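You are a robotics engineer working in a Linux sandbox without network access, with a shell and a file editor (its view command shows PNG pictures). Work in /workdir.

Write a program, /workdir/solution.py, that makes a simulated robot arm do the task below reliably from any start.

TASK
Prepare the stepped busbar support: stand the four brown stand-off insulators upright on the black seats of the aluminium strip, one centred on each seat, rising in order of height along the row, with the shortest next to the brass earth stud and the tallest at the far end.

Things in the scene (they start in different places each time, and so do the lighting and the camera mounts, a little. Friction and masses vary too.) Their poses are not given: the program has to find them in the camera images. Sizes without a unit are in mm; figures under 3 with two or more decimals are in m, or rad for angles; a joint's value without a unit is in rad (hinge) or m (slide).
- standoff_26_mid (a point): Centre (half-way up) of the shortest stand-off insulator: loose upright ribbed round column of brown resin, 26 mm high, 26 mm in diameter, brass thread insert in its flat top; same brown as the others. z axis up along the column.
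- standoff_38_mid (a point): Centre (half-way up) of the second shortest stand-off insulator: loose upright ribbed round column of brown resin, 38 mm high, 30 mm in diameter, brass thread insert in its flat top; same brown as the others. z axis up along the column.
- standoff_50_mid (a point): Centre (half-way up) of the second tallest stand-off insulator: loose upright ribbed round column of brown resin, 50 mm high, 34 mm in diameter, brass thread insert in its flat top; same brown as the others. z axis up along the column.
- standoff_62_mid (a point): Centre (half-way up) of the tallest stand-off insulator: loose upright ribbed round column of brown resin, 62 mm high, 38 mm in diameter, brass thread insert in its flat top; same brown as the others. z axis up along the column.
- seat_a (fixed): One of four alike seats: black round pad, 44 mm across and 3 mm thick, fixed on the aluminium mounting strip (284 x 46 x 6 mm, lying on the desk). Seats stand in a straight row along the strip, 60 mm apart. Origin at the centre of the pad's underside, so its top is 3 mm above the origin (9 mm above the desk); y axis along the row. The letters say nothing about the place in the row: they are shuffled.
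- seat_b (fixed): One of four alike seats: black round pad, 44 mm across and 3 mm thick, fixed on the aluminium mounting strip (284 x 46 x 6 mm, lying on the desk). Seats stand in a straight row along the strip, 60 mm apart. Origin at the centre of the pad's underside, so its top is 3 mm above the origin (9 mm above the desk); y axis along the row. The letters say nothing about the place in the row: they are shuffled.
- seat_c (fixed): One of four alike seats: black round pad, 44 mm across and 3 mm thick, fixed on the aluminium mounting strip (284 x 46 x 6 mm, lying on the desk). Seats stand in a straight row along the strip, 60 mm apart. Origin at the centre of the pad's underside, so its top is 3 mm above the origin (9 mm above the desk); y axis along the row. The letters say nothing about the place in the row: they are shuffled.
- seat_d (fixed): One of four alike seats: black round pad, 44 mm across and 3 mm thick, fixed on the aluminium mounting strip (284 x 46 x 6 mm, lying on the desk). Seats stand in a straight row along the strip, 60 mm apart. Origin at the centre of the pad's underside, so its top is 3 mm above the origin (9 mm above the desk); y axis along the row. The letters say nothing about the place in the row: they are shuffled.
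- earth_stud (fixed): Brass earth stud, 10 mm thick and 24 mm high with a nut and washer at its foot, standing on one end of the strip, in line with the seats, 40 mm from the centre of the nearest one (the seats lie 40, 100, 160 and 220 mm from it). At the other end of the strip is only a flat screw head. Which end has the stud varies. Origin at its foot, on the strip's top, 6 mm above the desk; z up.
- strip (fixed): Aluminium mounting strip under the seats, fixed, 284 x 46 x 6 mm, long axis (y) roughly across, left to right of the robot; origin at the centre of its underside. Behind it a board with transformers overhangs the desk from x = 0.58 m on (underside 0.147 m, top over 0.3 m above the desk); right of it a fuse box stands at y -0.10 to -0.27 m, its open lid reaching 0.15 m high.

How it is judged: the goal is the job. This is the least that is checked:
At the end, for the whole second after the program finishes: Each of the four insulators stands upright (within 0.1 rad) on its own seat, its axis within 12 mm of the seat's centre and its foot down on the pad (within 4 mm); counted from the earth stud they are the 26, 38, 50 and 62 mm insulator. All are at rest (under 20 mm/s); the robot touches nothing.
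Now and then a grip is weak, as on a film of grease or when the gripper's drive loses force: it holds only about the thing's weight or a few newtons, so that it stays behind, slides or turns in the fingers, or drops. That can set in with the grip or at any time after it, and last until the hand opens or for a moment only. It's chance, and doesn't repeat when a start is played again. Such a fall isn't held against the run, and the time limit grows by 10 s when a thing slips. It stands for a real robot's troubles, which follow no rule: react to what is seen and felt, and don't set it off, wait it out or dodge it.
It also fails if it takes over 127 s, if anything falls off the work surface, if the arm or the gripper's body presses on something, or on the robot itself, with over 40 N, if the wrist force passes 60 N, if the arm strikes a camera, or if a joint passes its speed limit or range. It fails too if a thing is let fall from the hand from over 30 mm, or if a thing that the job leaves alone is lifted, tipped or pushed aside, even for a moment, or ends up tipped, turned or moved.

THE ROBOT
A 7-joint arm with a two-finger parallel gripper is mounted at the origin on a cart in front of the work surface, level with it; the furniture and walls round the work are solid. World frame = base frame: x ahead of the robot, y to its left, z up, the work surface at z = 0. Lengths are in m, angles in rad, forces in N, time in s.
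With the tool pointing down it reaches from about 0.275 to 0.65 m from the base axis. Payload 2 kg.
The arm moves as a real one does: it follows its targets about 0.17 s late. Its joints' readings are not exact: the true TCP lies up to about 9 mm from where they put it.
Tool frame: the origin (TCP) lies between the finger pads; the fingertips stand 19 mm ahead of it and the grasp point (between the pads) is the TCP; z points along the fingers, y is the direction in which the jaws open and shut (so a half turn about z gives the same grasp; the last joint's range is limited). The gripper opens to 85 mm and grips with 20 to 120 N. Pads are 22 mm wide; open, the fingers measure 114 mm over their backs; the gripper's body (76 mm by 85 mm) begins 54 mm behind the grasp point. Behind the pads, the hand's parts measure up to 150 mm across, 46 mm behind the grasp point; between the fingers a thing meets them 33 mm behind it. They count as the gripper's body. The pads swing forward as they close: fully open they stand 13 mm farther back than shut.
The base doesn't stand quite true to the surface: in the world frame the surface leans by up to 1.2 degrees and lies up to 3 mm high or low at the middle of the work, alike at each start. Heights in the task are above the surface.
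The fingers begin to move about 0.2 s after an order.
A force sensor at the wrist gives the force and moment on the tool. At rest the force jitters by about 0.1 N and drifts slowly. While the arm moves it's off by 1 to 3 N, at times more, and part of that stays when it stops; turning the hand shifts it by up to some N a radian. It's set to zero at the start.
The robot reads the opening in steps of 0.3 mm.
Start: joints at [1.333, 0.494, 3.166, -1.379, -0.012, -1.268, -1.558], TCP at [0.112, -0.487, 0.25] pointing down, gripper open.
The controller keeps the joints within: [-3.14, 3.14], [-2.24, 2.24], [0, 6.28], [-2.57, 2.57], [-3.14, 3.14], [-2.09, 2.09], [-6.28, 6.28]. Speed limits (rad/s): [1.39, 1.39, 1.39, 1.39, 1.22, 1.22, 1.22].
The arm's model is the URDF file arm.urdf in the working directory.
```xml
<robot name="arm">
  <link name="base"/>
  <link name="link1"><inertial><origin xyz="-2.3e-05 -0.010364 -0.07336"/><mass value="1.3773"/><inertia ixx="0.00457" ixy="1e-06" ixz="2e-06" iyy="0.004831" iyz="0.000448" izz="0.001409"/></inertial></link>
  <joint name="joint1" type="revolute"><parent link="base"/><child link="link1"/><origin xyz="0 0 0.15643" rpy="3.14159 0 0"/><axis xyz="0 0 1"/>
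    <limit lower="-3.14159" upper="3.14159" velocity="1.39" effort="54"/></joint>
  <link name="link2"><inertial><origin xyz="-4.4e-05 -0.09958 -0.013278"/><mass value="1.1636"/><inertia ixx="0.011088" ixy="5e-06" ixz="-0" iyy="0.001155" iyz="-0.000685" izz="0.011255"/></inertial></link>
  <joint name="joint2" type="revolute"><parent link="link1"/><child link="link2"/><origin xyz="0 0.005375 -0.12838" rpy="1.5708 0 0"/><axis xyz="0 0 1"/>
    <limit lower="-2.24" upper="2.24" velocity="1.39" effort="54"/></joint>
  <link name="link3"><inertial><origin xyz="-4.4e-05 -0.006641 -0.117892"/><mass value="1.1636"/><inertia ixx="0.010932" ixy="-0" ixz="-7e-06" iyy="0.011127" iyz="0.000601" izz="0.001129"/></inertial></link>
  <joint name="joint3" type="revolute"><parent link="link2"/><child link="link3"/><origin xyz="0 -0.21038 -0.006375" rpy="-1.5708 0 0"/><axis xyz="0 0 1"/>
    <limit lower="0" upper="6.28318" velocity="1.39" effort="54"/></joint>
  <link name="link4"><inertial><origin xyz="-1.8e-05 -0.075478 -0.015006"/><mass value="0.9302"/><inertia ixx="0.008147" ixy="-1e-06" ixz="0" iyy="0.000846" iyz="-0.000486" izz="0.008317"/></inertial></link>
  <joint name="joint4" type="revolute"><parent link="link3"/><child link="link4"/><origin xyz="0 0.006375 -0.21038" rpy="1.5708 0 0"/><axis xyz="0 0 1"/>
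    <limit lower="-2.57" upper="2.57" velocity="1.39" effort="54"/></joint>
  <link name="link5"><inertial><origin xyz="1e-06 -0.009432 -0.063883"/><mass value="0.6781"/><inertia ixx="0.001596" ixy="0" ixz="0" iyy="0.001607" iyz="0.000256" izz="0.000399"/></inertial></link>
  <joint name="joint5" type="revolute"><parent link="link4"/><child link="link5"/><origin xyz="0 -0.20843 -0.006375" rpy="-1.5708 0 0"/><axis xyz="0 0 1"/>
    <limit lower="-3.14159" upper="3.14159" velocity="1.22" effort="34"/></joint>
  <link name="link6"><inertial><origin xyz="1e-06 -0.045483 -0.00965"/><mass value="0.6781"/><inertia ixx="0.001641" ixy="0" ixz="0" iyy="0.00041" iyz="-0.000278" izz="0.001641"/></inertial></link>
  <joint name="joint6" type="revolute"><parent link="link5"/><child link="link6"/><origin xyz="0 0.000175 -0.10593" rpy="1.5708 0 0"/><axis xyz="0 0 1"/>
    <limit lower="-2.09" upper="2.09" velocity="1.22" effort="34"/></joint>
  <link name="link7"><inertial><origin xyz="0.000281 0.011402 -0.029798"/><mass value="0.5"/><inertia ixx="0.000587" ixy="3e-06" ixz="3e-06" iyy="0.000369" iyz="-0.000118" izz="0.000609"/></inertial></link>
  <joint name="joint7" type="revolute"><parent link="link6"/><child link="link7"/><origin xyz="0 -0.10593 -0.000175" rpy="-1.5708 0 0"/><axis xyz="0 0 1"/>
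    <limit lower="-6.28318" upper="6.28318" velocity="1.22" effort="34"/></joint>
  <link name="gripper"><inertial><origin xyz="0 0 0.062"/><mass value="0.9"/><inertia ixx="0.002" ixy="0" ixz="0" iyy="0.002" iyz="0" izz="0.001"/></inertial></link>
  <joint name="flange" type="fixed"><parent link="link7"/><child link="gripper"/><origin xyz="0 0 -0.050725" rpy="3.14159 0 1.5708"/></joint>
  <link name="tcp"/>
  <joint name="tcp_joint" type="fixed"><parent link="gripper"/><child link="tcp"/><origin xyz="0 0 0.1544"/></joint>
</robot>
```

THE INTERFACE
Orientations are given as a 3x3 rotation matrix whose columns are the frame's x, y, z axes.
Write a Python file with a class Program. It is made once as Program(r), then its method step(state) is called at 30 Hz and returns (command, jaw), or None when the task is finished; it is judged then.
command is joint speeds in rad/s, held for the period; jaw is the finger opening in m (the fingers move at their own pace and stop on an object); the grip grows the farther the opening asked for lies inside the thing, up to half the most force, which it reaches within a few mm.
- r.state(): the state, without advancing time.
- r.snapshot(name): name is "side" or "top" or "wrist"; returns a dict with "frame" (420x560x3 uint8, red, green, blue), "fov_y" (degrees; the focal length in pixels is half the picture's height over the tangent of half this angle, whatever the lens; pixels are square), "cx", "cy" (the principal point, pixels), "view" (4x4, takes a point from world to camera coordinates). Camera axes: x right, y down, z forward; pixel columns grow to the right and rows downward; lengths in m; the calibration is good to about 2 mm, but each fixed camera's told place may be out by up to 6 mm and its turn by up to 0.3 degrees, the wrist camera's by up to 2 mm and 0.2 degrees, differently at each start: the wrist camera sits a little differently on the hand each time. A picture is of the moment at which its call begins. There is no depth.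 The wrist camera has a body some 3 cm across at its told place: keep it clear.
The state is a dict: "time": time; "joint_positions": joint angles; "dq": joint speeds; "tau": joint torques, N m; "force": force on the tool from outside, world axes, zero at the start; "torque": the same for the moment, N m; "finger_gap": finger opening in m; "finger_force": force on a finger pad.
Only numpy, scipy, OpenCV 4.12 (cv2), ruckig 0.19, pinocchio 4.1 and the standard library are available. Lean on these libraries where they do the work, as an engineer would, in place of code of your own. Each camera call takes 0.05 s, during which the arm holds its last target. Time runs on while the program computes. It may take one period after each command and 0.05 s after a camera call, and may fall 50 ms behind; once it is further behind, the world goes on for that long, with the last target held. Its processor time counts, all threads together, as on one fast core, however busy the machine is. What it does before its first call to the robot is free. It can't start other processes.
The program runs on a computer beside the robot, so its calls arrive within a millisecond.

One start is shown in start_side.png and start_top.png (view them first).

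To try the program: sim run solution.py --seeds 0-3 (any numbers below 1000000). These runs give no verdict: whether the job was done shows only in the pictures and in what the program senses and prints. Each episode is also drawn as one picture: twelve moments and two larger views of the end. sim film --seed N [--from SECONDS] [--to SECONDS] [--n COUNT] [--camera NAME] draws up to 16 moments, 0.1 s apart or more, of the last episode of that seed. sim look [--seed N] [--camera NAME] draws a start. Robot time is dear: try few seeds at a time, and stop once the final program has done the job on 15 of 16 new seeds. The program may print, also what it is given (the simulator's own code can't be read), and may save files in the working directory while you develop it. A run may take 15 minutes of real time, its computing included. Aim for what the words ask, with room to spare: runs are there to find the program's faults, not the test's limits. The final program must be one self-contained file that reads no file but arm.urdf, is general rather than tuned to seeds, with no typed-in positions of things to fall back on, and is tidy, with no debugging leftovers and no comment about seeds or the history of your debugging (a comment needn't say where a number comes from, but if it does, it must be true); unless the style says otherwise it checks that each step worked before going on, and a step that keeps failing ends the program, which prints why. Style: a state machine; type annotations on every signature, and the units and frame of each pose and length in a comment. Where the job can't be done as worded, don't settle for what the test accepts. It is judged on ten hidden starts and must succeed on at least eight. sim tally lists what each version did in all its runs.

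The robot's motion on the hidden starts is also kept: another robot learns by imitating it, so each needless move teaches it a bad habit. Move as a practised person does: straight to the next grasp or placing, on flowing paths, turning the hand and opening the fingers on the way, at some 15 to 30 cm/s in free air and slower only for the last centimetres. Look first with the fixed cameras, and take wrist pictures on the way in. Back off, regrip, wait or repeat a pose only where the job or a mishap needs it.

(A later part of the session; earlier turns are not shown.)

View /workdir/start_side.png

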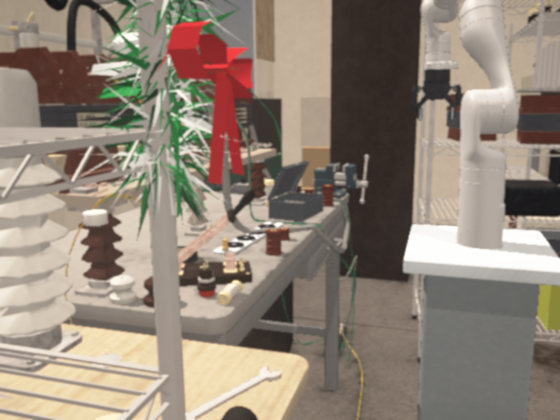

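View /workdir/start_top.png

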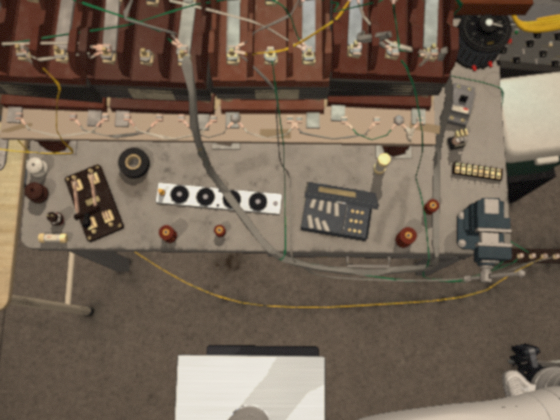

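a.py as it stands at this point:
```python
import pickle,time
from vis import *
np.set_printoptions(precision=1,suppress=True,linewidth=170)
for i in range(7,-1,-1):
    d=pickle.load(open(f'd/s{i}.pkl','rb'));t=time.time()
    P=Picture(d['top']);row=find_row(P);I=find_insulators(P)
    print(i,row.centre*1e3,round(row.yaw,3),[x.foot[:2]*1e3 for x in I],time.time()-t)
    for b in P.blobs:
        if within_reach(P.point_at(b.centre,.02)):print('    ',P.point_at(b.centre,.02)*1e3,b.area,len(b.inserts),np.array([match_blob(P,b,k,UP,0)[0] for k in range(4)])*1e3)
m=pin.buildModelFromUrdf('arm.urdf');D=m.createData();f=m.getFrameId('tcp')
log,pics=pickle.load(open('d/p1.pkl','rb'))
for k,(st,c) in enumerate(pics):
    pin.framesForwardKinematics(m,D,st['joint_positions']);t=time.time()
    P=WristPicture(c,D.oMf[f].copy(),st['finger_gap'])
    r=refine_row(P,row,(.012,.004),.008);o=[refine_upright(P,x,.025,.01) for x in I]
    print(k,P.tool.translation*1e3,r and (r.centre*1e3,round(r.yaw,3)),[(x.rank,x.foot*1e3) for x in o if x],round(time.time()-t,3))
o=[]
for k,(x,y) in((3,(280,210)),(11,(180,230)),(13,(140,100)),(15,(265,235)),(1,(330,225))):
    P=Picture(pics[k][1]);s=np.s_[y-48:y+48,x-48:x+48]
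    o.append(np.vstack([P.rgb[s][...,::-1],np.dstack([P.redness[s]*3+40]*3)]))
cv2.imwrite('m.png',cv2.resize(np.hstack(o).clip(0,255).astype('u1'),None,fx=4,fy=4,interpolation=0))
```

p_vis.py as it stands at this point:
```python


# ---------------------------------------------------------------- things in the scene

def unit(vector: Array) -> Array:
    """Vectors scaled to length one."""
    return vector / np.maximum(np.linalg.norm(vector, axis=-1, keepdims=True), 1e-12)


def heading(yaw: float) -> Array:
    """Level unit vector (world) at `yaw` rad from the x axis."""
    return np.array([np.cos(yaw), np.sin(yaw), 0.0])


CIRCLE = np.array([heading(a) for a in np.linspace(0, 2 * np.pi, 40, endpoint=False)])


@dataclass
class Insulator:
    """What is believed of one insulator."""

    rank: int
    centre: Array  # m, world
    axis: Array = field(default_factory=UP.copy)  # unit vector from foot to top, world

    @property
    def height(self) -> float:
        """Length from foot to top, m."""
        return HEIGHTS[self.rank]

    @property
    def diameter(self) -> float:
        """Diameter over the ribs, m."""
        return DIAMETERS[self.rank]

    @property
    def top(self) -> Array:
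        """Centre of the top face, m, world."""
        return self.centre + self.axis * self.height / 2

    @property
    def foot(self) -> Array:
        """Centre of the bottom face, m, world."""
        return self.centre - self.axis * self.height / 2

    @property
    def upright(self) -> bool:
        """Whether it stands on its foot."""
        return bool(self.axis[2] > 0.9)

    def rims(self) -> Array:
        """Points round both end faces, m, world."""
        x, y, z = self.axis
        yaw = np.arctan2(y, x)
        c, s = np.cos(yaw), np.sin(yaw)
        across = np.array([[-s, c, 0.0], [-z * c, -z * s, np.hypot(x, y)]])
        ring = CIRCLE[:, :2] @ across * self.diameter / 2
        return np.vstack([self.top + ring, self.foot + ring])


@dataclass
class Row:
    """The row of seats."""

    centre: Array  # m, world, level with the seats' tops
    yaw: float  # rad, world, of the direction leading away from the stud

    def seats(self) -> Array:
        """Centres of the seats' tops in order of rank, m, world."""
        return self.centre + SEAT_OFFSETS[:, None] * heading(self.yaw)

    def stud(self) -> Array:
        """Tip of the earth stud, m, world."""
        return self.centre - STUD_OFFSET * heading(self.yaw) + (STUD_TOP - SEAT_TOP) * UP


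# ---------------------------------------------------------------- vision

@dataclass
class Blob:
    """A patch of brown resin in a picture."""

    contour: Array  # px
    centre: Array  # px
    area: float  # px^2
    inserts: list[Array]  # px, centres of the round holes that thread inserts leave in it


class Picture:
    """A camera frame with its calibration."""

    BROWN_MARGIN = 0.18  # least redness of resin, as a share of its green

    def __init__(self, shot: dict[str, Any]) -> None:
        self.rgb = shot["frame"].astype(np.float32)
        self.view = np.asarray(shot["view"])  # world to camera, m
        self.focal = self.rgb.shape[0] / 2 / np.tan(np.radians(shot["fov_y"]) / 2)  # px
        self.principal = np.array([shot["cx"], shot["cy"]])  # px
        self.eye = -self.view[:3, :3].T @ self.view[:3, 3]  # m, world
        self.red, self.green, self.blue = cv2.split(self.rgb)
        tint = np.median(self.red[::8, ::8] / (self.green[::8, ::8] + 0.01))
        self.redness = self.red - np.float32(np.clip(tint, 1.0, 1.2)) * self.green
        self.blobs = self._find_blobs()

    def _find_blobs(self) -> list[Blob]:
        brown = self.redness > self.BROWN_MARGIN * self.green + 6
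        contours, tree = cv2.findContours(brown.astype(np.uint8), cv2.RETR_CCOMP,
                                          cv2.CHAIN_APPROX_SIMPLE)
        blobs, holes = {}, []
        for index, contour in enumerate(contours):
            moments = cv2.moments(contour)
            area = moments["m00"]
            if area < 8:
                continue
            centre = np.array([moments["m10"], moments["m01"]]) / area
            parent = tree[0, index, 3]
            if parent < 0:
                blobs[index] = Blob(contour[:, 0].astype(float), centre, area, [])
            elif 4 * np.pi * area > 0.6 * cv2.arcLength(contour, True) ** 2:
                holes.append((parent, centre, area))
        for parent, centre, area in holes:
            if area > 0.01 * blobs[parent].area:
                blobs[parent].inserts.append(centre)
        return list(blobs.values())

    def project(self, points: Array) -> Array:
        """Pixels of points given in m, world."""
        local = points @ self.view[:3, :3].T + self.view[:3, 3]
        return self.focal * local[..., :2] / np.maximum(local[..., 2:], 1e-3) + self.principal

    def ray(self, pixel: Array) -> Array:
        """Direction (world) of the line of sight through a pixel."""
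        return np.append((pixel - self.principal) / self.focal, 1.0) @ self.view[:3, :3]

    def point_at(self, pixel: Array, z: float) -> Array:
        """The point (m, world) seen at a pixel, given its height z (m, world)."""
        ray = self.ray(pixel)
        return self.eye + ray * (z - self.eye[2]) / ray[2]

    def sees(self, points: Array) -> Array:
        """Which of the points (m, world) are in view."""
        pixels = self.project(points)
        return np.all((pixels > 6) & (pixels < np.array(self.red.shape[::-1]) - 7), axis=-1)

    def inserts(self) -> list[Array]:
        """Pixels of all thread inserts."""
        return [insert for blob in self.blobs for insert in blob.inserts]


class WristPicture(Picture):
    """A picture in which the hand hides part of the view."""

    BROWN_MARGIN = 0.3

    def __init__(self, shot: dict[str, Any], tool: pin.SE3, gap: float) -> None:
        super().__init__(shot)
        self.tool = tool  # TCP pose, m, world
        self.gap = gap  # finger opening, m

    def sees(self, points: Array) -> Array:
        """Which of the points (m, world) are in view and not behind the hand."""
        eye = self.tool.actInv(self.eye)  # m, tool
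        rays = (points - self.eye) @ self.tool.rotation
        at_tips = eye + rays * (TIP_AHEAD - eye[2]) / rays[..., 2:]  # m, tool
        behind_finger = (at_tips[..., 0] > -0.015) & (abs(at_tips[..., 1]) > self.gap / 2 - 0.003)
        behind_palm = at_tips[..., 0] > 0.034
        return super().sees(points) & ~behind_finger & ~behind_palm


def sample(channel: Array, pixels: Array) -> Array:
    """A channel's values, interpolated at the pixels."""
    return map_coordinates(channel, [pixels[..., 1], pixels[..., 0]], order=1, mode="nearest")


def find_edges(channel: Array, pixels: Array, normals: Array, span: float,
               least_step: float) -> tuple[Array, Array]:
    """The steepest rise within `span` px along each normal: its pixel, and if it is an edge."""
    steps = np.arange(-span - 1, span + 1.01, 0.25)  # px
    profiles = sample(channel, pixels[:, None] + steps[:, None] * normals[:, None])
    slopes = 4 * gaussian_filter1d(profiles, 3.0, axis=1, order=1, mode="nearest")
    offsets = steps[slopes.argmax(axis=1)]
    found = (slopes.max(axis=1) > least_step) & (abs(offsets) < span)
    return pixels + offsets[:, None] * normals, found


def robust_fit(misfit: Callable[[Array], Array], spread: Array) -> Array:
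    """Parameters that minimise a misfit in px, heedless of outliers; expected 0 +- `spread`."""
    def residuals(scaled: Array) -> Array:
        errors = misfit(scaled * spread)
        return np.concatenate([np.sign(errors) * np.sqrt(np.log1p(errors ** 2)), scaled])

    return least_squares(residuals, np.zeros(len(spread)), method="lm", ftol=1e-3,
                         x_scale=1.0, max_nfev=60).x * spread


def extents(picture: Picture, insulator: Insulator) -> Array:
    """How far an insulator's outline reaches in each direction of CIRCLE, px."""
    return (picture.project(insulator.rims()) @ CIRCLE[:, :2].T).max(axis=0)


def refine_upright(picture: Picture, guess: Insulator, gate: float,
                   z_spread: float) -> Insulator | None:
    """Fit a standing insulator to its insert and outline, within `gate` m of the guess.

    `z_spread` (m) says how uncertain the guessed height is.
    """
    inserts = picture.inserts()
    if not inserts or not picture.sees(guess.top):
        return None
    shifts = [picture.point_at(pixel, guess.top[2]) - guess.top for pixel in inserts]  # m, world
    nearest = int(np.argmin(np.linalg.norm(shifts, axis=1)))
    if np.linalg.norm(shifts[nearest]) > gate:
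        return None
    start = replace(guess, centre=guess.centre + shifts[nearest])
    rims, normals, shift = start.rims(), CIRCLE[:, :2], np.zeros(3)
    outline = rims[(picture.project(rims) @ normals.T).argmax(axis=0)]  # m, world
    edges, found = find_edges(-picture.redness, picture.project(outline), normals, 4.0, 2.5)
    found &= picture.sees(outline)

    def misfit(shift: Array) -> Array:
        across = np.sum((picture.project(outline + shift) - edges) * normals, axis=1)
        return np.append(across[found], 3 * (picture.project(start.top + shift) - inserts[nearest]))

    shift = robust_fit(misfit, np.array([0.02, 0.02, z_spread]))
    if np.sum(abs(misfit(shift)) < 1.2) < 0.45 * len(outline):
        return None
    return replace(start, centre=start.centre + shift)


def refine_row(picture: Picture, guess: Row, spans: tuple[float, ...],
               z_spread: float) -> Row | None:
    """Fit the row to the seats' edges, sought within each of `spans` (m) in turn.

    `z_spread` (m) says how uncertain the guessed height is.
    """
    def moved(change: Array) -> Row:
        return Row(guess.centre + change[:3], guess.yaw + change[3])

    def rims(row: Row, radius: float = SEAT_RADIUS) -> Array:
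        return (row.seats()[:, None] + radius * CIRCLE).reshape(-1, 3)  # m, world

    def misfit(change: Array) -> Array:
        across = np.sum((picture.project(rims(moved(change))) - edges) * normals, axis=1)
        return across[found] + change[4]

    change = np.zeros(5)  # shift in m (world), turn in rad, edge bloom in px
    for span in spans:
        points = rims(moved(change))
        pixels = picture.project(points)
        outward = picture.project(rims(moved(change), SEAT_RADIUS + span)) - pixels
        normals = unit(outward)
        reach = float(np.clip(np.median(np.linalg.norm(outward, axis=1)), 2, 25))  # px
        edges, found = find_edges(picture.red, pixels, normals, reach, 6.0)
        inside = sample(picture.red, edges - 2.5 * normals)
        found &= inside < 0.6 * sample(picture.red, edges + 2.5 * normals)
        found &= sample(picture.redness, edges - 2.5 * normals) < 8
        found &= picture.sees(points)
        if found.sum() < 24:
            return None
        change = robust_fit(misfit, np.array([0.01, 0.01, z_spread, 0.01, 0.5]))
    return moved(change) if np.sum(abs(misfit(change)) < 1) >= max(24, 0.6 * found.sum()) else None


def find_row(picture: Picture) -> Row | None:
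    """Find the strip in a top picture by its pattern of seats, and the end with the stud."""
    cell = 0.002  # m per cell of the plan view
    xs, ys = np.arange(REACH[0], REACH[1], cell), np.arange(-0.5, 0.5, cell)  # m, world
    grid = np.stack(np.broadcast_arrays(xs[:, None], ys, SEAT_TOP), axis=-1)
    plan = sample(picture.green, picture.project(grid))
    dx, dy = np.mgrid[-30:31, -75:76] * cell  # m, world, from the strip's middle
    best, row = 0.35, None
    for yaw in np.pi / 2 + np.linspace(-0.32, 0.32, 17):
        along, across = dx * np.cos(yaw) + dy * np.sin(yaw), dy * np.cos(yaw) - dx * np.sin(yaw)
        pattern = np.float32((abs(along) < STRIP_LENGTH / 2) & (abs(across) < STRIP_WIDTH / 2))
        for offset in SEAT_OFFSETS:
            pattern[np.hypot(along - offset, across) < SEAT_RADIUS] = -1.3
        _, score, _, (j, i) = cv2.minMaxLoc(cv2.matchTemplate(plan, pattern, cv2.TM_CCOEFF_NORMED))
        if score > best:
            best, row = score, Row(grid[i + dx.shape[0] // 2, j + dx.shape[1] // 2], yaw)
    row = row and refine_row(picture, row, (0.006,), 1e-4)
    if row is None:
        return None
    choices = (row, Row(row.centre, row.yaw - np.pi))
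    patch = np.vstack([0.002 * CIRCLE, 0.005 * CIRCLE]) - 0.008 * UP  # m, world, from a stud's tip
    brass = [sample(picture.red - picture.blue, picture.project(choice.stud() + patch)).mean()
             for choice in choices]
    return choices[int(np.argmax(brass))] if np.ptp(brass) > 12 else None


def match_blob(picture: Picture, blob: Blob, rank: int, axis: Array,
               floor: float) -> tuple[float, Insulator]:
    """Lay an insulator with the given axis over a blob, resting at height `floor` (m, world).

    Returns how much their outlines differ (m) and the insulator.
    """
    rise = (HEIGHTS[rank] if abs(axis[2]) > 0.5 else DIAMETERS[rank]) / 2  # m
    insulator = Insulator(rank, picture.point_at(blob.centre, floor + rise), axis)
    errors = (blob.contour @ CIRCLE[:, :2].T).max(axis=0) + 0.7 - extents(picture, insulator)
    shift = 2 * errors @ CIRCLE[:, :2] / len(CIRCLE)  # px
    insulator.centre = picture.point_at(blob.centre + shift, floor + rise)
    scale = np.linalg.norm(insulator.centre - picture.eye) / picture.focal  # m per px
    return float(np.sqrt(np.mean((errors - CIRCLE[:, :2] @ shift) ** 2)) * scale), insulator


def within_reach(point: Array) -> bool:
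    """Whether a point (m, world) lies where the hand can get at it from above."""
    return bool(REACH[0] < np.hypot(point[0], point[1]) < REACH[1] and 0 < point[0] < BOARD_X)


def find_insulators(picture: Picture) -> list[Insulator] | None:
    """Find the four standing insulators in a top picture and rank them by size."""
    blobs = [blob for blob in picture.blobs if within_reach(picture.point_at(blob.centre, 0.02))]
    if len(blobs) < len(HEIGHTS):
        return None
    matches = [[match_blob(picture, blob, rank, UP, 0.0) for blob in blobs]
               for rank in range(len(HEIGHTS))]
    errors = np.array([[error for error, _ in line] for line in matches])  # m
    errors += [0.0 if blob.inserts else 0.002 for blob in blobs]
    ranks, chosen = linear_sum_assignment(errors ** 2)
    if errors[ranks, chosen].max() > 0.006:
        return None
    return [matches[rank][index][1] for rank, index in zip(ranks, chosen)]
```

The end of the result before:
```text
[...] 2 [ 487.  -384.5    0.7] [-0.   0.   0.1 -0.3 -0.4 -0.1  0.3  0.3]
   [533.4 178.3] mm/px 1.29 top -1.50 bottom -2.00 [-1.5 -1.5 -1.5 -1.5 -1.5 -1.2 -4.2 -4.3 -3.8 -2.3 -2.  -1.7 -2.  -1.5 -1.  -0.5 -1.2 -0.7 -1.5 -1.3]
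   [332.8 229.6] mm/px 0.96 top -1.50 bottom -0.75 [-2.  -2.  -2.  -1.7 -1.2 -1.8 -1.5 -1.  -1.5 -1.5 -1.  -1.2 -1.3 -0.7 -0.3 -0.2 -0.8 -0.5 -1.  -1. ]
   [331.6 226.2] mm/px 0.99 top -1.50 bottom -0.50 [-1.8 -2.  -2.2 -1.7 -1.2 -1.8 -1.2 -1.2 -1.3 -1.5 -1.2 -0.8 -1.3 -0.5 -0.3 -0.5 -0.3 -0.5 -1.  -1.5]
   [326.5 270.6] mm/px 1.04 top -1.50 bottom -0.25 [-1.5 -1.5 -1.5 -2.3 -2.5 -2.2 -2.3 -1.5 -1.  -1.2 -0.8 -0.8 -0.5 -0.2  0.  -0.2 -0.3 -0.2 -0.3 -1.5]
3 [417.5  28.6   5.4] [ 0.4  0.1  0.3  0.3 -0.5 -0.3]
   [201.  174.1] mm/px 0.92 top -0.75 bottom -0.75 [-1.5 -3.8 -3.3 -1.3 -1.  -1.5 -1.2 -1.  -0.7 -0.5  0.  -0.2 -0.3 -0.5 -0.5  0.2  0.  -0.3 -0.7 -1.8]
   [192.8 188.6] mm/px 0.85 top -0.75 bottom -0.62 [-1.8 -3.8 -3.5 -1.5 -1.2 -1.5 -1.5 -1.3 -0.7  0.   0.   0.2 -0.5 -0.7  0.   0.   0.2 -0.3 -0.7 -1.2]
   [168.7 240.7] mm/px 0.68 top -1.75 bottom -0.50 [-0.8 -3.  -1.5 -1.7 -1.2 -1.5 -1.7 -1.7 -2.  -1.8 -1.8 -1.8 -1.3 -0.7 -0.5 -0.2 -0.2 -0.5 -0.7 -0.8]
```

```bash
cd /workdir; python3 - <<'E'
s=open('p_vis.py').read()
s=s.replace('''        return np.append(across[found], 3 * (picture.project(start.top + shift) - inserts[nearest]))
''','''        return np.append(across[found] - EDGE_INSET,
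                         3 * (picture.project(start.top + shift) - inserts[nearest]))
''').replace("rims, normals, shift = start.rims(), CIRCLE[:, :2], np.zeros(3)","rims, normals = start.rims(), CIRCLE[:, :2]")
open('p_vis.py','w').write(s)
E
cat >> p_head.py <<'E'
SPEED_LIMITS = 0.88 * np.array([1.39, 1.39, 1.39, 1.39, 1.22, 1.22, 1.22])  # rad/s
EDGE_INSET = 1.1  # px by which the wrist camera's blur shrinks a brown outline

# Motion.
CRUISE, NEAR_SPEED, CREEP = 0.30, 0.09, 0.018  # m/s: free air, last centimetres, touching down
ACCELERATION = 0.8  # m/s^2
TURN_RATE = 0.95  # rad/s, of the hand against the arm
HEADROOM = 0.032  # m kept between the hand or its load and what it passes over
SAFE_CLEARANCE = 0.014  # m wanted round the hand at a grasp or placing
GRASP_SLACK, RELEASE_SLACK = 0.028, 0.018  # m by which the opening exceeds the diameter
TOUCH_FORCE, BUMP_FORCE = 4.0, 12.0  # N: at creeping speed, at any speed

SEATED_WITHIN = 0.007  # m from a seat's centre
MAX_TRIES = 6  # grasps of one insulator
TIME_LIMIT = 124.0  # s
E
cat > p_mot.py <<'E'


# ---------------------------------------------------------------- motion

class Arm:
    """Kinematics, and the joint target that the commands add up to."""

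    def __init__(self) -> None:
        self.model = pin.buildModelFromUrdf("arm.urdf")
        self.data = self.model.createData()
        self.frame = self.model.getFrameId("tcp")
        self.target = np.zeros(self.model.nq)  # rad

    def pose(self, joints: Array) -> pin.SE3:
        """TCP pose (m, world) at the joint angles (rad)."""
        pin.framesForwardKinematics(self.model, self.data, joints)
        return self.data.oMf[self.frame].copy()

    def solve(self, goal: pin.SE3, rounds: int = 2) -> Array:
        """Joint angles (rad) near the target that put the TCP at `goal` (m, world).

        The third joint stays put, which keeps the elbow up.
        """
        joints, free = self.target.copy(), [0, 1, 3, 4, 5, 6]
        for _ in range(rounds):
            now = self.pose(joints)
            error = np.append(goal.translation - now.translation,
                              pin.log3(goal.rotation @ now.rotation.T))
            jacobian = pin.computeFrameJacobian(self.model, self.data, joints, self.frame,
                                                pin.LOCAL_WORLD_ALIGNED)[:, free]
            change = np.linalg.solve(jacobian.T @ jacobian + 1e-5 * np.eye(6), jacobian.T @ error)
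            joints[free] += change / max(1.0, abs(change).max() / 0.4)
        return np.clip(joints, self.model.lowerPositionLimit + 0.06,
                       self.model.upperPositionLimit - 0.06)

    def can_reach(self, goal: pin.SE3) -> bool:
        """Whether the TCP pose (m, world) lies within the joints' ranges."""
        return bool(np.linalg.norm(pin.log6(self.pose(self.solve(goal, 14)).actInv(goal))) < 1e-3)

    def drive(self, joints: Array) -> tuple[Array, float]:
        """Speeds (rad/s) towards the joint angles (rad), and the share of the way they cover."""
        speeds = (joints - self.target) / PERIOD
        share = 1 / max(1.0, np.max(abs(speeds) / SPEED_LIMITS))
        self.target = self.target + share * speeds * PERIOD
        return share * speeds, share


def distances_along(points: Array) -> Array:
    """Length of a polyline up to each of its points, m."""
    return np.append(0.0, np.cumsum(np.linalg.norm(np.diff(points, axis=0), axis=1)))


def interpolate(at: Array | float, knots: Array, points: Array) -> Array:
    """Points interpolated linearly between the knots."""
    return np.stack([np.interp(at, knots, column) for column in points.T], axis=-1)


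def round_corners(corners: list[Array]) -> Array:
    """A polyline (m, world) with parabolic arcs in place of its corners."""
    share = np.linspace(0, 1, 60)[:, None]
    pieces = [corners[0]]
    for before, corner, after in zip(corners, corners[1:], corners[2:]):
        legs = []
        for side in (before - corner, after - corner):
            longest = 0.045 if abs(unit(side)[2]) > 0.95 else 0.08  # m
            legs.append(unit(side) * min(longest, np.linalg.norm(side) / 2))
        pieces.append(corner + (1 - share) ** 2 * legs[0] + share ** 2 * legs[1])
    return np.vstack(pieces + [corners[-1]])


class Path:
    """A timed TCP path from rest to rest, along which the hand turns while clear of things."""

    def __init__(self, start: pin.SE3, vias: list[Array], goal: pin.SE3, near: float = 0.0,
                 creep: float = 0.0) -> None:
        """Poses and vias in m, world. The last `near` m are slow, the last `creep` m slower."""
        line = round_corners([start.translation, *vias, goal.translation])
        knots = distances_along(line)
        self.length = max(knots[-1], 1e-4)  # m
        self.along, step = np.linspace(0, self.length, int(self.length / 0.002) + 9, retstep=True)
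        self.points = interpolate(self.along, knots, line)  # m, world
        left = self.length - self.along  # m

        self.rotation = start.rotation.copy()
        self.turn = pin.log3(goal.rotation @ start.rotation.T)  # rad, world
        margin = min(0.04, self.length / 5)  # m at either end without turning
        ramp = np.clip((self.along - margin) / (self.length - 2 * margin), 0, 1)
        self.turned = gaussian_filter1d(ramp, margin / step / 4, mode="nearest")

        bearing = np.arctan2(self.points[:, 1], self.points[:, 0])  # rad, world
        twist = np.gradient(np.outer(self.turned, self.turn) - np.outer(bearing, UP), step, axis=0)
        bend = np.gradient(np.gradient(self.points, step, axis=0), step, axis=0)
        speed = np.select([left < creep, left < near], [CREEP, NEAR_SPEED], CRUISE)  # m/s
        speed = np.minimum(speed, TURN_RATE / (np.linalg.norm(twist, axis=1) + 1e-6))
        speed = np.minimum(speed, np.sqrt(1.3 * ACCELERATION / (np.linalg.norm(bend, axis=1) + 1e-6)))
        speed[[0, -1]] = 0.0
        for run in (speed, speed[::-1]):
            for i in range(1, len(run)):
                run[i] = min(run[i], (run[i - 1] ** 2 + 2 * ACCELERATION * step) ** 0.5)
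        self.times = np.append(0.0, np.cumsum(2 * step / (speed[1:] + speed[:-1])))  # s
        self.clock = 0.0  # s

    @property
    def left(self) -> float:
        """Way still to go, m."""
        return float(self.length - np.interp(self.clock, self.times, self.along))

    @property
    def finished(self) -> bool:
        """Whether the clock has run to the end."""
        return bool(self.clock >= self.times[-1])

    def pose(self, time: float, shift: Array) -> pin.SE3:
        """TCP pose (m, world) at a time (s), moved by `shift` (m, world)."""
        turn = pin.exp3(np.interp(time, self.times, self.turned) * self.turn)
        return pin.SE3(turn @ self.rotation, interpolate(time, self.times, self.points) + shift)


class Glide:
    """A jerk-limited displacement (m, world) that starts at zero."""

    def __init__(self, speed: float, acceleration: float) -> None:
        """Limits in m/s and m/s^2."""
        self.generator = ruckig.Ruckig(3, PERIOD)
        self.input, self.output = ruckig.InputParameter(3), ruckig.OutputParameter(3)
        self.input.current_position = self.input.target_position = [0.0] * 3
        self.input.max_velocity = [speed] * 3
        self.input.max_acceleration = [acceleration] * 3
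        self.input.max_jerk = [12 * acceleration] * 3
        self.resting = True

    def aim(self, shift: Array) -> None:
        """Head for a displacement, m, world."""
        self.input.target_position = shift.tolist()
        self.resting = False

    def brake(self, velocity: Array) -> None:
        """Come to rest from a velocity, m/s, world."""
        self.input.control_interface = ruckig.ControlInterface.Velocity
        self.input.current_velocity = velocity.tolist()
        self.resting = False

    def advance(self) -> Array:
        """The displacement one period on, m, world."""
        if not self.resting:
            self.resting = self.generator.update(self.input, self.output) != ruckig.Result.Working
            self.output.pass_to_input(self.input)
        return np.array(self.input.current_position)


# ---------------------------------------------------------------- planning

def hand_rotation(yaw: float, lean: float = 0.0) -> Array:
    """Tool axes (world) with the jaws opening along `yaw` rad.

    The hand points down, but for leaning by `lean` rad to the side its camera is on.
    """
    down = np.column_stack([heading(yaw - np.pi / 2), -heading(yaw), -UP])
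    return pin.exp3(-lean * heading(yaw)) @ down


def keep_out_points() -> Array:
    """Points on the sides and top of the fuse box's zone and the board's front, m, world."""
    xs = np.arange(0.36, BOARD_X, 0.015)
    faces = [(xs, FUSE_BOX_Y, np.linspace(0, FUSE_BOX_TOP, 11)),
             (xs, np.linspace(*FUSE_BOX_Y, 6), FUSE_BOX_TOP),
             (BOARD_X, np.arange(-0.6, 0.6, 0.03), BOARD_UNDERSIDE + np.arange(0, 0.2, 0.04))]
    return np.vstack([np.stack(np.meshgrid(*face), axis=-1).reshape(-1, 3) for face in faces])


KEEP_OUT = keep_out_points()


def clearance(tool: pin.SE3, opening: float, obstacles: Array) -> float:
    """Least distance (m) from obstacle points to the hand at a TCP pose, all in m, world."""
    half = opening / 2
    boxes = np.array([  # centre and half sizes, m, tool
        [0, 0, 0.000, 0.011, half + 0.015, TIP_AHEAD],  # pads
        [0, 0, -0.042, 0.018, half + 0.033, 0.020],  # finger links
        [0, 0, -0.082, 0.020, 0.072, 0.028],  # knuckles
        [0, 0, -0.204, 0.038, 0.043, 0.150],  # body and wrist
        [-0.065, 0, -0.135, 0.018, 0.018, 0.018],  # camera
    ])
    local = (obstacles - tool.translation) @ tool.rotation
    local = local[np.all(abs(local[:, :2]) < 0.11, axis=1)]
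    beyond = abs(local[:, None] - boxes[:, :3]) - boxes[:, 3:]
    distance = np.linalg.norm(np.maximum(beyond, 0), axis=2) + np.minimum(beyond.max(axis=2), 0)
    return float(distance.min(initial=SAFE_CLEARANCE))


def route(start: Array, goal: Array, hang: float, peaks: list[Array]) -> list[Array]:
    """Vias (m, world) that lead up from `start`, over everything on the way and down to `goal`.

    `hang` (m) is how far the hand or its load reaches below the TCP; `peaks` (m, world)
    are the tops of the things on the desk.
    """
    way = (goal - start) * [1, 1, 0]
    level = goal[2] + 0.05  # m, world
    for peak in peaks:
        share = np.clip((peak - start) @ way / max(way @ way, 1e-9), 0, 1)
        if np.linalg.norm((start + share * way - peak)[:2]) < 0.085:
            level = max(level, peak[2] + hang + HEADROOM)
    stations = [(0.0, max(level, start[2])), (1.0, level)]  # share of the way, height in m

    sides = np.array(FUSE_BOX_Y) + [-0.05, 0.05]  # m, world
    if min(start[1], goal[1]) < FUSE_BOX_Y[1] and max(start[1], goal[1]) > FUSE_BOX_Y[0]:
        over = FUSE_BOX_TOP + hang + HEADROOM
        enter, leave = np.sort((sides - start[1]) / way[1])
        least = 0.09 / np.linalg.norm(way)  # a shorter slope would only be a kink
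        stations = ([stations[0], (enter, over)] if enter > least else [(0.0, max(over, start[2]))]) \
            + ([(leave, over), stations[1]] if leave < 1 - least else [(1.0, over)])
    vias = [np.append((start + share * way)[:2], height) for share, height in stations]
    return vias[1:] if vias[0][2] < start[2] + 0.012 else vias


@dataclass
class Job:
    """One transfer of an insulator."""

    rank: int
    grasp: Array  # tool axes at the grasp, world
    hold: Array  # the insulator's centre, m, tool
    place: Array  # tool axes at the placing, world
    spot: Insulator | None = None  # how it is to rest on the desk, if not yet on its seat

    def tool_pose(self, rotation: Array, insulator: Insulator) -> pin.SE3:
        """TCP pose (m, world) at which the hand, so turned, holds the insulator."""
        return pin.SE3(rotation, insulator.centre - rotation @ self.hold)


def upright_hold(rank: int) -> Array:
    """Centre (m, tool) of an insulator held from above, clear of the palm, tips off the desk."""
    height = HEIGHTS[rank]
    return np.array([0.0, 0.0, max(TIP_AHEAD + 0.008, height - 0.018) - height / 2])


def turn_angle(first: Array, second: Array) -> float:
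    """Angle between two orientations, rad."""
    return float(np.linalg.norm(pin.log3(first.T @ second)))
E
cat > p_prog.py <<'E'


# ---------------------------------------------------------------- state machine

class State(Enum):
    """The steps of the job."""

    SURVEY = auto()
    CHOOSE = auto()
    REACH = auto()
    GRIP = auto()
    CARRY = auto()
    RELEASE = auto()
    SEARCH = auto()
    INSPECT = auto()
    DONE = auto()


class Ending(Enum):
    """How a move came to its end."""

    ARRIVED = auto()
    TOUCHED = auto()
    LOST = auto()


class Failure(Exception):
    """A step has failed for good."""


Step = Generator[Command, None, State]  # yields a command each period, returns the next state


class Program:
    """The state machine."""

    def __init__(self, r: Any) -> None:
        self.robot = r
        self.arm = Arm()
        self.sensed: dict[str, Any] = r.state()
        self.arm.target = np.array(self.sensed["joint_positions"], dtype=float)
        self.jaw = float(self.sensed["finger_gap"])  # opening asked for, m
        self.row: Row
        self.job: Job
        self.insulators: list[Insulator] = []
        self.held: int | None = None  # rank of the insulator in the hand
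        self.unseen = set(range(len(HEIGHTS)))  # ranks not measured by the wrist camera
        self.tries = [0] * len(HEIGHTS)
        self.commands = self.run()

    def step(self, state: dict[str, Any]) -> Command | None:
        """The command for this period, or None at the end."""
        self.sensed = state
        return next(self.commands, None)

    def run(self) -> Generator[Command, None, None]:
        """Go from state to state until the job is done or has failed."""
        handlers: dict[State, Callable[[], Step]] = {
            State.SURVEY: self.survey, State.CHOOSE: self.choose, State.REACH: self.reach,
            State.GRIP: self.grip, State.CARRY: self.carry, State.RELEASE: self.release,
            State.SEARCH: self.search, State.INSPECT: self.inspect}
        state = State.SURVEY
        try:
            while state is not State.DONE:
                if self.sensed["time"] > TIME_LIMIT:
                    raise Failure("out of time")
                state = yield from handlers[state]()
            print("Done: all four insulators were seen standing on their seats.")
        except Failure as failure:
            print(f"Stopped in {state.name}: {failure}.")

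    # ------------------------------------------------------------ states

    def survey(self) -> Step:
        """Find the strip, its stud and the insulators with the top camera."""
        for _ in range(5):
            picture = Picture(self.robot.snapshot("top"))
            row, insulators = find_row(picture), find_insulators(picture)
            if row and insulators:
                self.row, self.insulators = row, insulators
                return State.CHOOSE
            yield self.hold_still()
        raise Failure(f"the top camera does not show {'four insulators' if row else 'strip and stud'}")

    def choose(self) -> Step:
        """Take next the nearest insulator that leaves the hand room at both ends."""
        plans = [self.plan(item) for item in self.insulators if not self.seated(item)]
        if not plans:
            return State.INSPECT
        cost, self.job = min(plans, key=lambda plan: plan[0])
        if not np.isfinite(cost):
            raise Failure("there is no room for the hand at the insulators that are left")
        self.tries[self.job.rank] += 1
        if self.tries[self.job.rank] > MAX_TRIES:
            raise Failure(f"{self.name()} is not on its seat after {MAX_TRIES} tries")
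        yield self.hold_still()
        return State.REACH

    def reach(self) -> Step:
        """Bring the open hand round the insulator, correcting by wrist pictures on the way."""
        job = self.job
        self.unseen.add(job.rank)

        def goal() -> pin.SE3:
            return job.tool_pose(job.grasp, self.insulators[job.rank])

        start = self.commanded_pose()
        vias = route(start.translation, goal().translation, TIP_AHEAD, self.peaks())
        path = Path(start, vias, goal(), near=0.03)
        ending = yield from self.follow(path, goal, (0.19, 0.10, 0.045),
                                        DIAMETERS[job.rank] + GRASP_SLACK)
        short = np.linalg.norm(self.measured_pose().translation - goal().translation)  # m
        if job.rank in self.unseen or (ending is Ending.TOUCHED and short > 0.008):
            return State.SEARCH
        return State.GRIP

    def grip(self) -> Step:
        """Close the fingers and check by their gap that they hold the right insulator."""
        diameter = DIAMETERS[self.job.rank]
        self.jaw = diameter - 0.014
        deadline = self.sensed["time"] + 1.5  # s
        gaps = []  # m
        while self.sensed["time"] < deadline:
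            yield self.hold_still()
            gaps.append(self.sensed["finger_gap"])
            if gaps[-1] < diameter + 0.006 and len(gaps) > 3 and np.ptp(gaps[-3:]) < 0.0004:
                break
        if abs(gaps[-1] - diameter) > 0.003:
            return State.SEARCH
        self.held = self.job.rank
        return State.CARRY

    def carry(self) -> Step:
        """Carry the insulator to its place and lower it until its foot is felt to touch."""
        job = self.job
        overshoot = 0.012  # m below the expected touch at which to give up

        def goal() -> pin.SE3:
            pose = job.tool_pose(job.place, job.spot or self.on_seat(job.rank))
            return pin.SE3(pose.rotation, pose.translation - overshoot * UP)

        start = self.commanded_pose()
        hang = job.hold[2] + HEIGHTS[job.rank] / 2  # m
        vias = route(start.translation, goal().translation, hang, self.peaks())
        path = Path(start, vias, goal(), near=overshoot + 0.03, creep=overshoot + 0.006)
        ending = yield from self.follow(path, goal, (0.17, 0.06), self.jaw)
        if ending is Ending.LOST:
            return State.SEARCH
        return State.RELEASE

    def release(self) -> Step:
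        """Open the fingers and note where the insulator was left."""
        job = self.job
        centre = self.measured_pose().act(job.hold)  # m, world
        self.insulators[job.rank] = replace(job.spot or self.on_seat(job.rank), centre=centre)
        yield from self.open_hand()
        return State.CHOOSE

    def search(self) -> Step:
        yield from self.open_hand()
        for _ in range(20):
            yield self.hold_still()
        self.look()
        self.robot.snapshot("top")
        raise Failure("lost")

    def inspect(self) -> Step:
        """Withdraw to where the wrist camera sees the whole row, and check every seat."""
        start = self.commanded_pose()
        vantage = self.row.centre + 0.19 * UP + 0.035 * start.rotation[:, 0]  # m, world
        goal = pin.SE3(start.rotation, vantage)
        via = np.append(start.translation[:2], max(start.translation[2], vantage[2] - 0.06))
        yield from self.follow(Path(start, [via], goal), lambda: goal, (), self.jaw)
        self.unseen = set(range(len(HEIGHTS)))
        self.look()
        if self.unseen:
            return State.SEARCH
        return State.DONE if all(map(self.seated, self.insulators)) else State.CHOOSE

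    # ------------------------------------------------------------ beliefs

    def name(self) -> str:
        """The present insulator, in words."""
        return f"the {1000 * HEIGHTS[self.job.rank]:.0f} mm insulator"

    def on_seat(self, rank: int) -> Insulator:
        """An insulator as it should end up."""
        return Insulator(rank, self.row.seats()[rank] + HEIGHTS[rank] / 2 * UP)

    def seated(self, item: Insulator) -> bool:
        """Whether an insulator stands centred on its own seat."""
        error = item.centre - self.on_seat(item.rank).centre  # m, world
        return item.upright and bool(np.hypot(error[0], error[1]) < SEATED_WITHIN)

    def peaks(self) -> list[Array]:
        """Highest points of the stud and of the insulators not in the hand, m, world."""
        return [self.row.stud()] + [np.append(item.centre[:2], item.rims()[:, 2].max())
                                    for item in self.insulators if item.rank != self.held]

    def look(self) -> WristPicture:
        """Take a wrist picture and update whatever it shows well."""
        self.sensed = self.robot.state()
        picture = WristPicture(self.robot.snapshot("wrist"), self.measured_pose(),
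                               self.sensed["finger_gap"])
        if picture.sees(self.row.seats()).sum() >= 2:
            self.row = refine_row(picture, self.row, (0.012, 0.004), 0.004) or self.row
        for item in self.insulators:
            if item.rank != self.held and item.upright:
                fitted = refine_upright(picture, item, 0.028, 0.004)
                if fitted:
                    self.insulators[item.rank] = fitted
                    self.unseen.discard(item.rank)
        return picture

    def plan(self, item: Insulator) -> tuple[float, Job]:
        """The best way to bring an insulator to its seat, and its cost as a length in m."""
        obstacles = np.vstack([KEEP_OUT, self.row.stud() + 0.005 * CIRCLE]
                              + [other.rims() for other in self.insulators if other is not item])
        now = self.commanded_pose()
        square = self.row.yaw % np.pi - np.pi / 2  # rad, world: jaws across the row
        rotations = [hand_rotation(square + yaw) for yaw in np.radians(np.arange(-90, 91, 15))]
        job = Job(item.rank, now.rotation, upright_hold(item.rank), now.rotation)

        def crowding(rotation: Array, where: Insulator, slack: float) -> float:
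            room = clearance(job.tool_pose(rotation, where), item.diameter + slack, obstacles)
            return 100 * (SAFE_CLEARANCE - room) if room > -0.004 else np.inf

        grasps = [crowding(r, item, GRASP_SLACK) + 0.1 * turn_angle(now.rotation, r) for r in rotations]
        job.grasp = rotations[int(np.argmin(grasps))]
        places = [crowding(r, self.on_seat(item.rank), RELEASE_SLACK) + 0.05 * turn_angle(job.grasp, r)
                  + 0.08 * turn_angle(hand_rotation(square), r) for r in rotations]
        job.place = rotations[int(np.argmin(places))]
        return float(np.linalg.norm(item.centre - now.translation)) + min(grasps) + min(places), job

    # ------------------------------------------------------------ acting

    def measured_pose(self) -> pin.SE3:
        """TCP pose by the joints' readings, m, world."""
        return self.arm.pose(np.asarray(self.sensed["joint_positions"]))

    def commanded_pose(self) -> pin.SE3:
        """TCP pose the arm is heading for, m, world."""
        return self.arm.pose(self.arm.target)

    def hold_still(self) -> Command:
        """The command that leaves the arm where it is."""
        return np.zeros_like(self.arm.target), self.jaw

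    def open_hand(self) -> Generator[Command, None, None]:
        """Open the fingers until they are clear of the insulator."""
        self.jaw = max(self.jaw, DIAMETERS[self.job.rank] + RELEASE_SLACK)
        deadline = self.sensed["time"] + 2.0  # s
        while self.sensed["finger_gap"] < self.jaw - RELEASE_SLACK + 0.004:
            if self.sensed["time"] > deadline:
                raise Failure("the fingers do not open")
            yield self.hold_still()
        self.held = None

    def follow(self, path: Path, goal: Callable[[], pin.SE3], looks: tuple[float, ...],
               jaw: float) -> Generator[Command, None, Ending]:
        """Run a path, until its end, a touch or the loss of the load.

        A wrist picture is taken at each of `looks` (m before the end) and the path is eased
        over to where `goal` (m, world) then lies. The fingers go to `jaw` (m) on the way.
        """
        correction = Glide(0.08, 0.5)
        pending = [left for left in looks if left < path.length - 0.03 or left == looks[-1]]
        forces = [np.asarray(self.sensed["force"])]  # N, world
        while not (path.finished and correction.resting):
            if path.length - path.left > min(0.07, path.length / 3):
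                self.jaw = jaw
            if pending and path.left < pending[0]:
                pending.pop(0)
                self.look()
                correction.aim(goal().translation - path.points[-1])
            before = self.commanded_pose()
            speeds, share = self.arm.drive(
                self.arm.solve(path.pose(path.clock + PERIOD, correction.advance())))
            path.clock += max(share, 0.2) * PERIOD
            yield speeds, self.jaw

            forces.append(np.asarray(self.sensed["force"]))
            push = forces[-1] - np.median(forces[-20:], axis=0)  # N, world
            slow = np.max(np.abs(self.sensed["dq"])) < 0.12 and path.left < 0.03
            if np.linalg.norm(push) > BUMP_FORCE and path.clock > 0.7 or slow and push[2] > TOUCH_FORCE:
                yield from self.ease_off()
                return Ending.TOUCHED
            if self.held is not None and self.sensed["finger_gap"] < DIAMETERS[self.held] - 0.008:
                yield from self.brake((self.commanded_pose().translation - before.translation) / PERIOD)
                return Ending.LOST
        return Ending.ARRIVED

    def ease_off(self) -> Generator[Command, None, None]:
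        """Take the target back to where the arm is, so that it presses no further."""
        joints, share = np.array(self.sensed["joint_positions"]), 0.0
        while share < 1:
            speeds, share = self.arm.drive(joints)
            yield speeds, self.jaw

    def brake(self, velocity: Array) -> Generator[Command, None, None]:
        """Come smoothly to rest from a TCP velocity, m/s, world."""
        start, glide = self.commanded_pose(), Glide(2 * CRUISE, 2 * ACCELERATION)
        glide.brake(velocity)
        while not glide.resting:
            pose = pin.SE3(start.rotation, start.translation + glide.advance())
            yield self.arm.drive(self.arm.solve(pose))[0], self.jaw
E
cat > p_dev.py <<'E'

import pickle,time as _t
np.set_printoptions(precision=1,suppress=True,linewidth=200)
class _R:
    def __init__(s,r): s.r=r;s.pics=[]
    def state(s): return s.r.state()
    def snapshot(s,n):
        st=s.r.state();c=s.r.snapshot(n);p=s.p
        s.pics.append((n,st,c,p.cur,p.held,[(i.rank,i.centre.copy(),i.axis.copy()) for i in p.insulators],hasattr(p,'row') and (p.row.centre,p.row.yaw),hasattr(p,'job') and (p.job.rank,p.job.hold.copy())));return c
_P=Program
class Program(_P):
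    def __init__(s,r):
        s.log=[];s.cur='';R=_R(r);R.p=s
        for st in State:
            n=st.name.lower()
            if hasattr(s,n): setattr(s,n,s.wrap(n,getattr(s,n)))
        super().__init__(R)
    def wrap(s,n,f):
        def g():
            s.cur=n;nx=yield from f();x=''
            if n=='choose' and nx is State.REACH:
                j=s.job;y=lambda R:(int(np.degrees(np.arctan2(-R[1,1],-R[0,1]))),int(np.degrees(np.arcsin(R[2,0]))))
                x=f'rank {j.rank} at {s.insulators[j.rank].centre*1e3} yaw {y(j.grasp)}->{y(j.place)} spot {j.spot and j.spot.centre*1e3}'
            if n=='grip':x=f"gap {s.sensed['finger_gap']*1e3:.1f} F {s.sensed['finger_force']:.0f} foot {s.insulators[s.job.rank].foot*1e3} hold {s.job.hold*1e3}"
            if n=='carry':x=f"err {(s.measured_pose().act(s.job.hold)-(s.job.spot or s.on_seat(s.job.rank)).centre)*1e3} hold {s.job.hold*1e3} f {s.sensed['force']} F {s.sensed['finger_force']:.0f} row {s.row.centre*1e3}"
            if n=='inspect':x=' '.join(str((i.centre-s.on_seat(i.rank).centre)*1e3) for i in s.insulators)+str(s.unseen)
            if n=='search':x=' '.join(str(i.centre*1e3)+('' if i.upright else str(i.axis*10)) for i in s.insulators)
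            if x or nx is State.SEARCH:print(f"{s.sensed['time']:.1f} {n}>{nx.name} {x}")
            return nx
        return g
    def step(s,st):
        c=super().step(st);s.log.append((s.cur,st,s.arm.target.copy(),s.jaw))
        if c is None:
            h=int(s.robot.pics[0][2]['frame'].astype(int).sum());print('log',h)
            pickle.dump((s.log,s.robot.pics),open(f'/workdir/d/r{h}.pkl','wb'))
        return c
E
cat > mk.sh <<'E'
cat p_head.py p_vis.py p_mot.py p_prog.py > solution.py; cat solution.py p_dev.py > dev.py
E
sh mk.sh; sim run dev.py --seeds 0-1
```

```text
seed 0: ran (22.5 s)
  peaks (forces smoothed over 0.04 s; joint_speed as a share of its limit): {'wrist_N': 8.04, 'joint_speed': 0.76}
  printed:
    0.1 choose>REACH rank 2 at [ 486.6 -393.2   25. ] yaw (8, 0)->(53, 0) spot None
    2.9 grip>CARRY gap 31.7 F 59 foot [ 487.7 -385.    -0.1] hold [0. 0. 7.]
    6.5 carry>RELEASE err [-0.3 -0.   2.2] hold [0. 0. 7.] f [-3.6 -0.8  7.6] F 60 row [492.7 100.8  14.9]
    6.8 choose>REACH rank 1 at [407.3 203.3  19. ] yaw (54, 0)->(-20, 0) spot None
    8.9 grip>CARRY gap 27.5 F 59 foot [395.8 206.2   8.6] hold [0. 0. 8.]
    11.7 carry>RELEASE err [ 0.9  0.3 -7.8] hold [0. 0. 8.] f [ 0.  -0.4  9.7] F 21 row [493.  100.4  15. ]
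    11.9 choose>REACH rank 3 at [417.4  28.8  36. ] yaw (-20, 0)->(-35, 0) spot None
    14.0 grip>CARRY gap 35.9 F 60 foot [418.1  29.2   5.6] hold [ 0.  0. 13.]
    16.0 carry>RELEASE err [-0.2 -0.1  4.1] hold [ 0.  0. 13.] f [-1.2 -1.3  8.2] F 61 row [492.8 100.1  14.4]
    16.3 choose>REACH rank 0 at [ 408.1 -341.1   13.2] yaw (-49, 0)->(-4, 0) spot None
    20.2 grip>SEARCH gap 22.9 F 59 foot [ 407.7 -341.4    0.1] hold [ 0.  0. 14.]
    Stopped in SEARCH: lost.
    log 76914015
seed 1: ran (5.28 s, 0.05 s of it while the program computed)
  peaks (forces smoothed over 0.04 s; joint_speed as a share of its limit): {'wrist_N': 2.01, 'joint_speed': 0.4}
  printed:
    0.1 choose>REACH rank 0 at [ 477.7 -365.    13. ] yaw (34, 0)->(-25, 0) spot None
    3.0 grip>SEARCH gap 22.6 F 59 foot [ 484.5 -364.9    0.4] hold [ 0.  0. 14.]
    Stopped in SEARCH: lost.
    log 72859275
seed 0 drawn, picture: /workdir/pics/film_11_0.png
seed 1 drawn, picture: /workdir/pics/film_11_1.png
2 run
```

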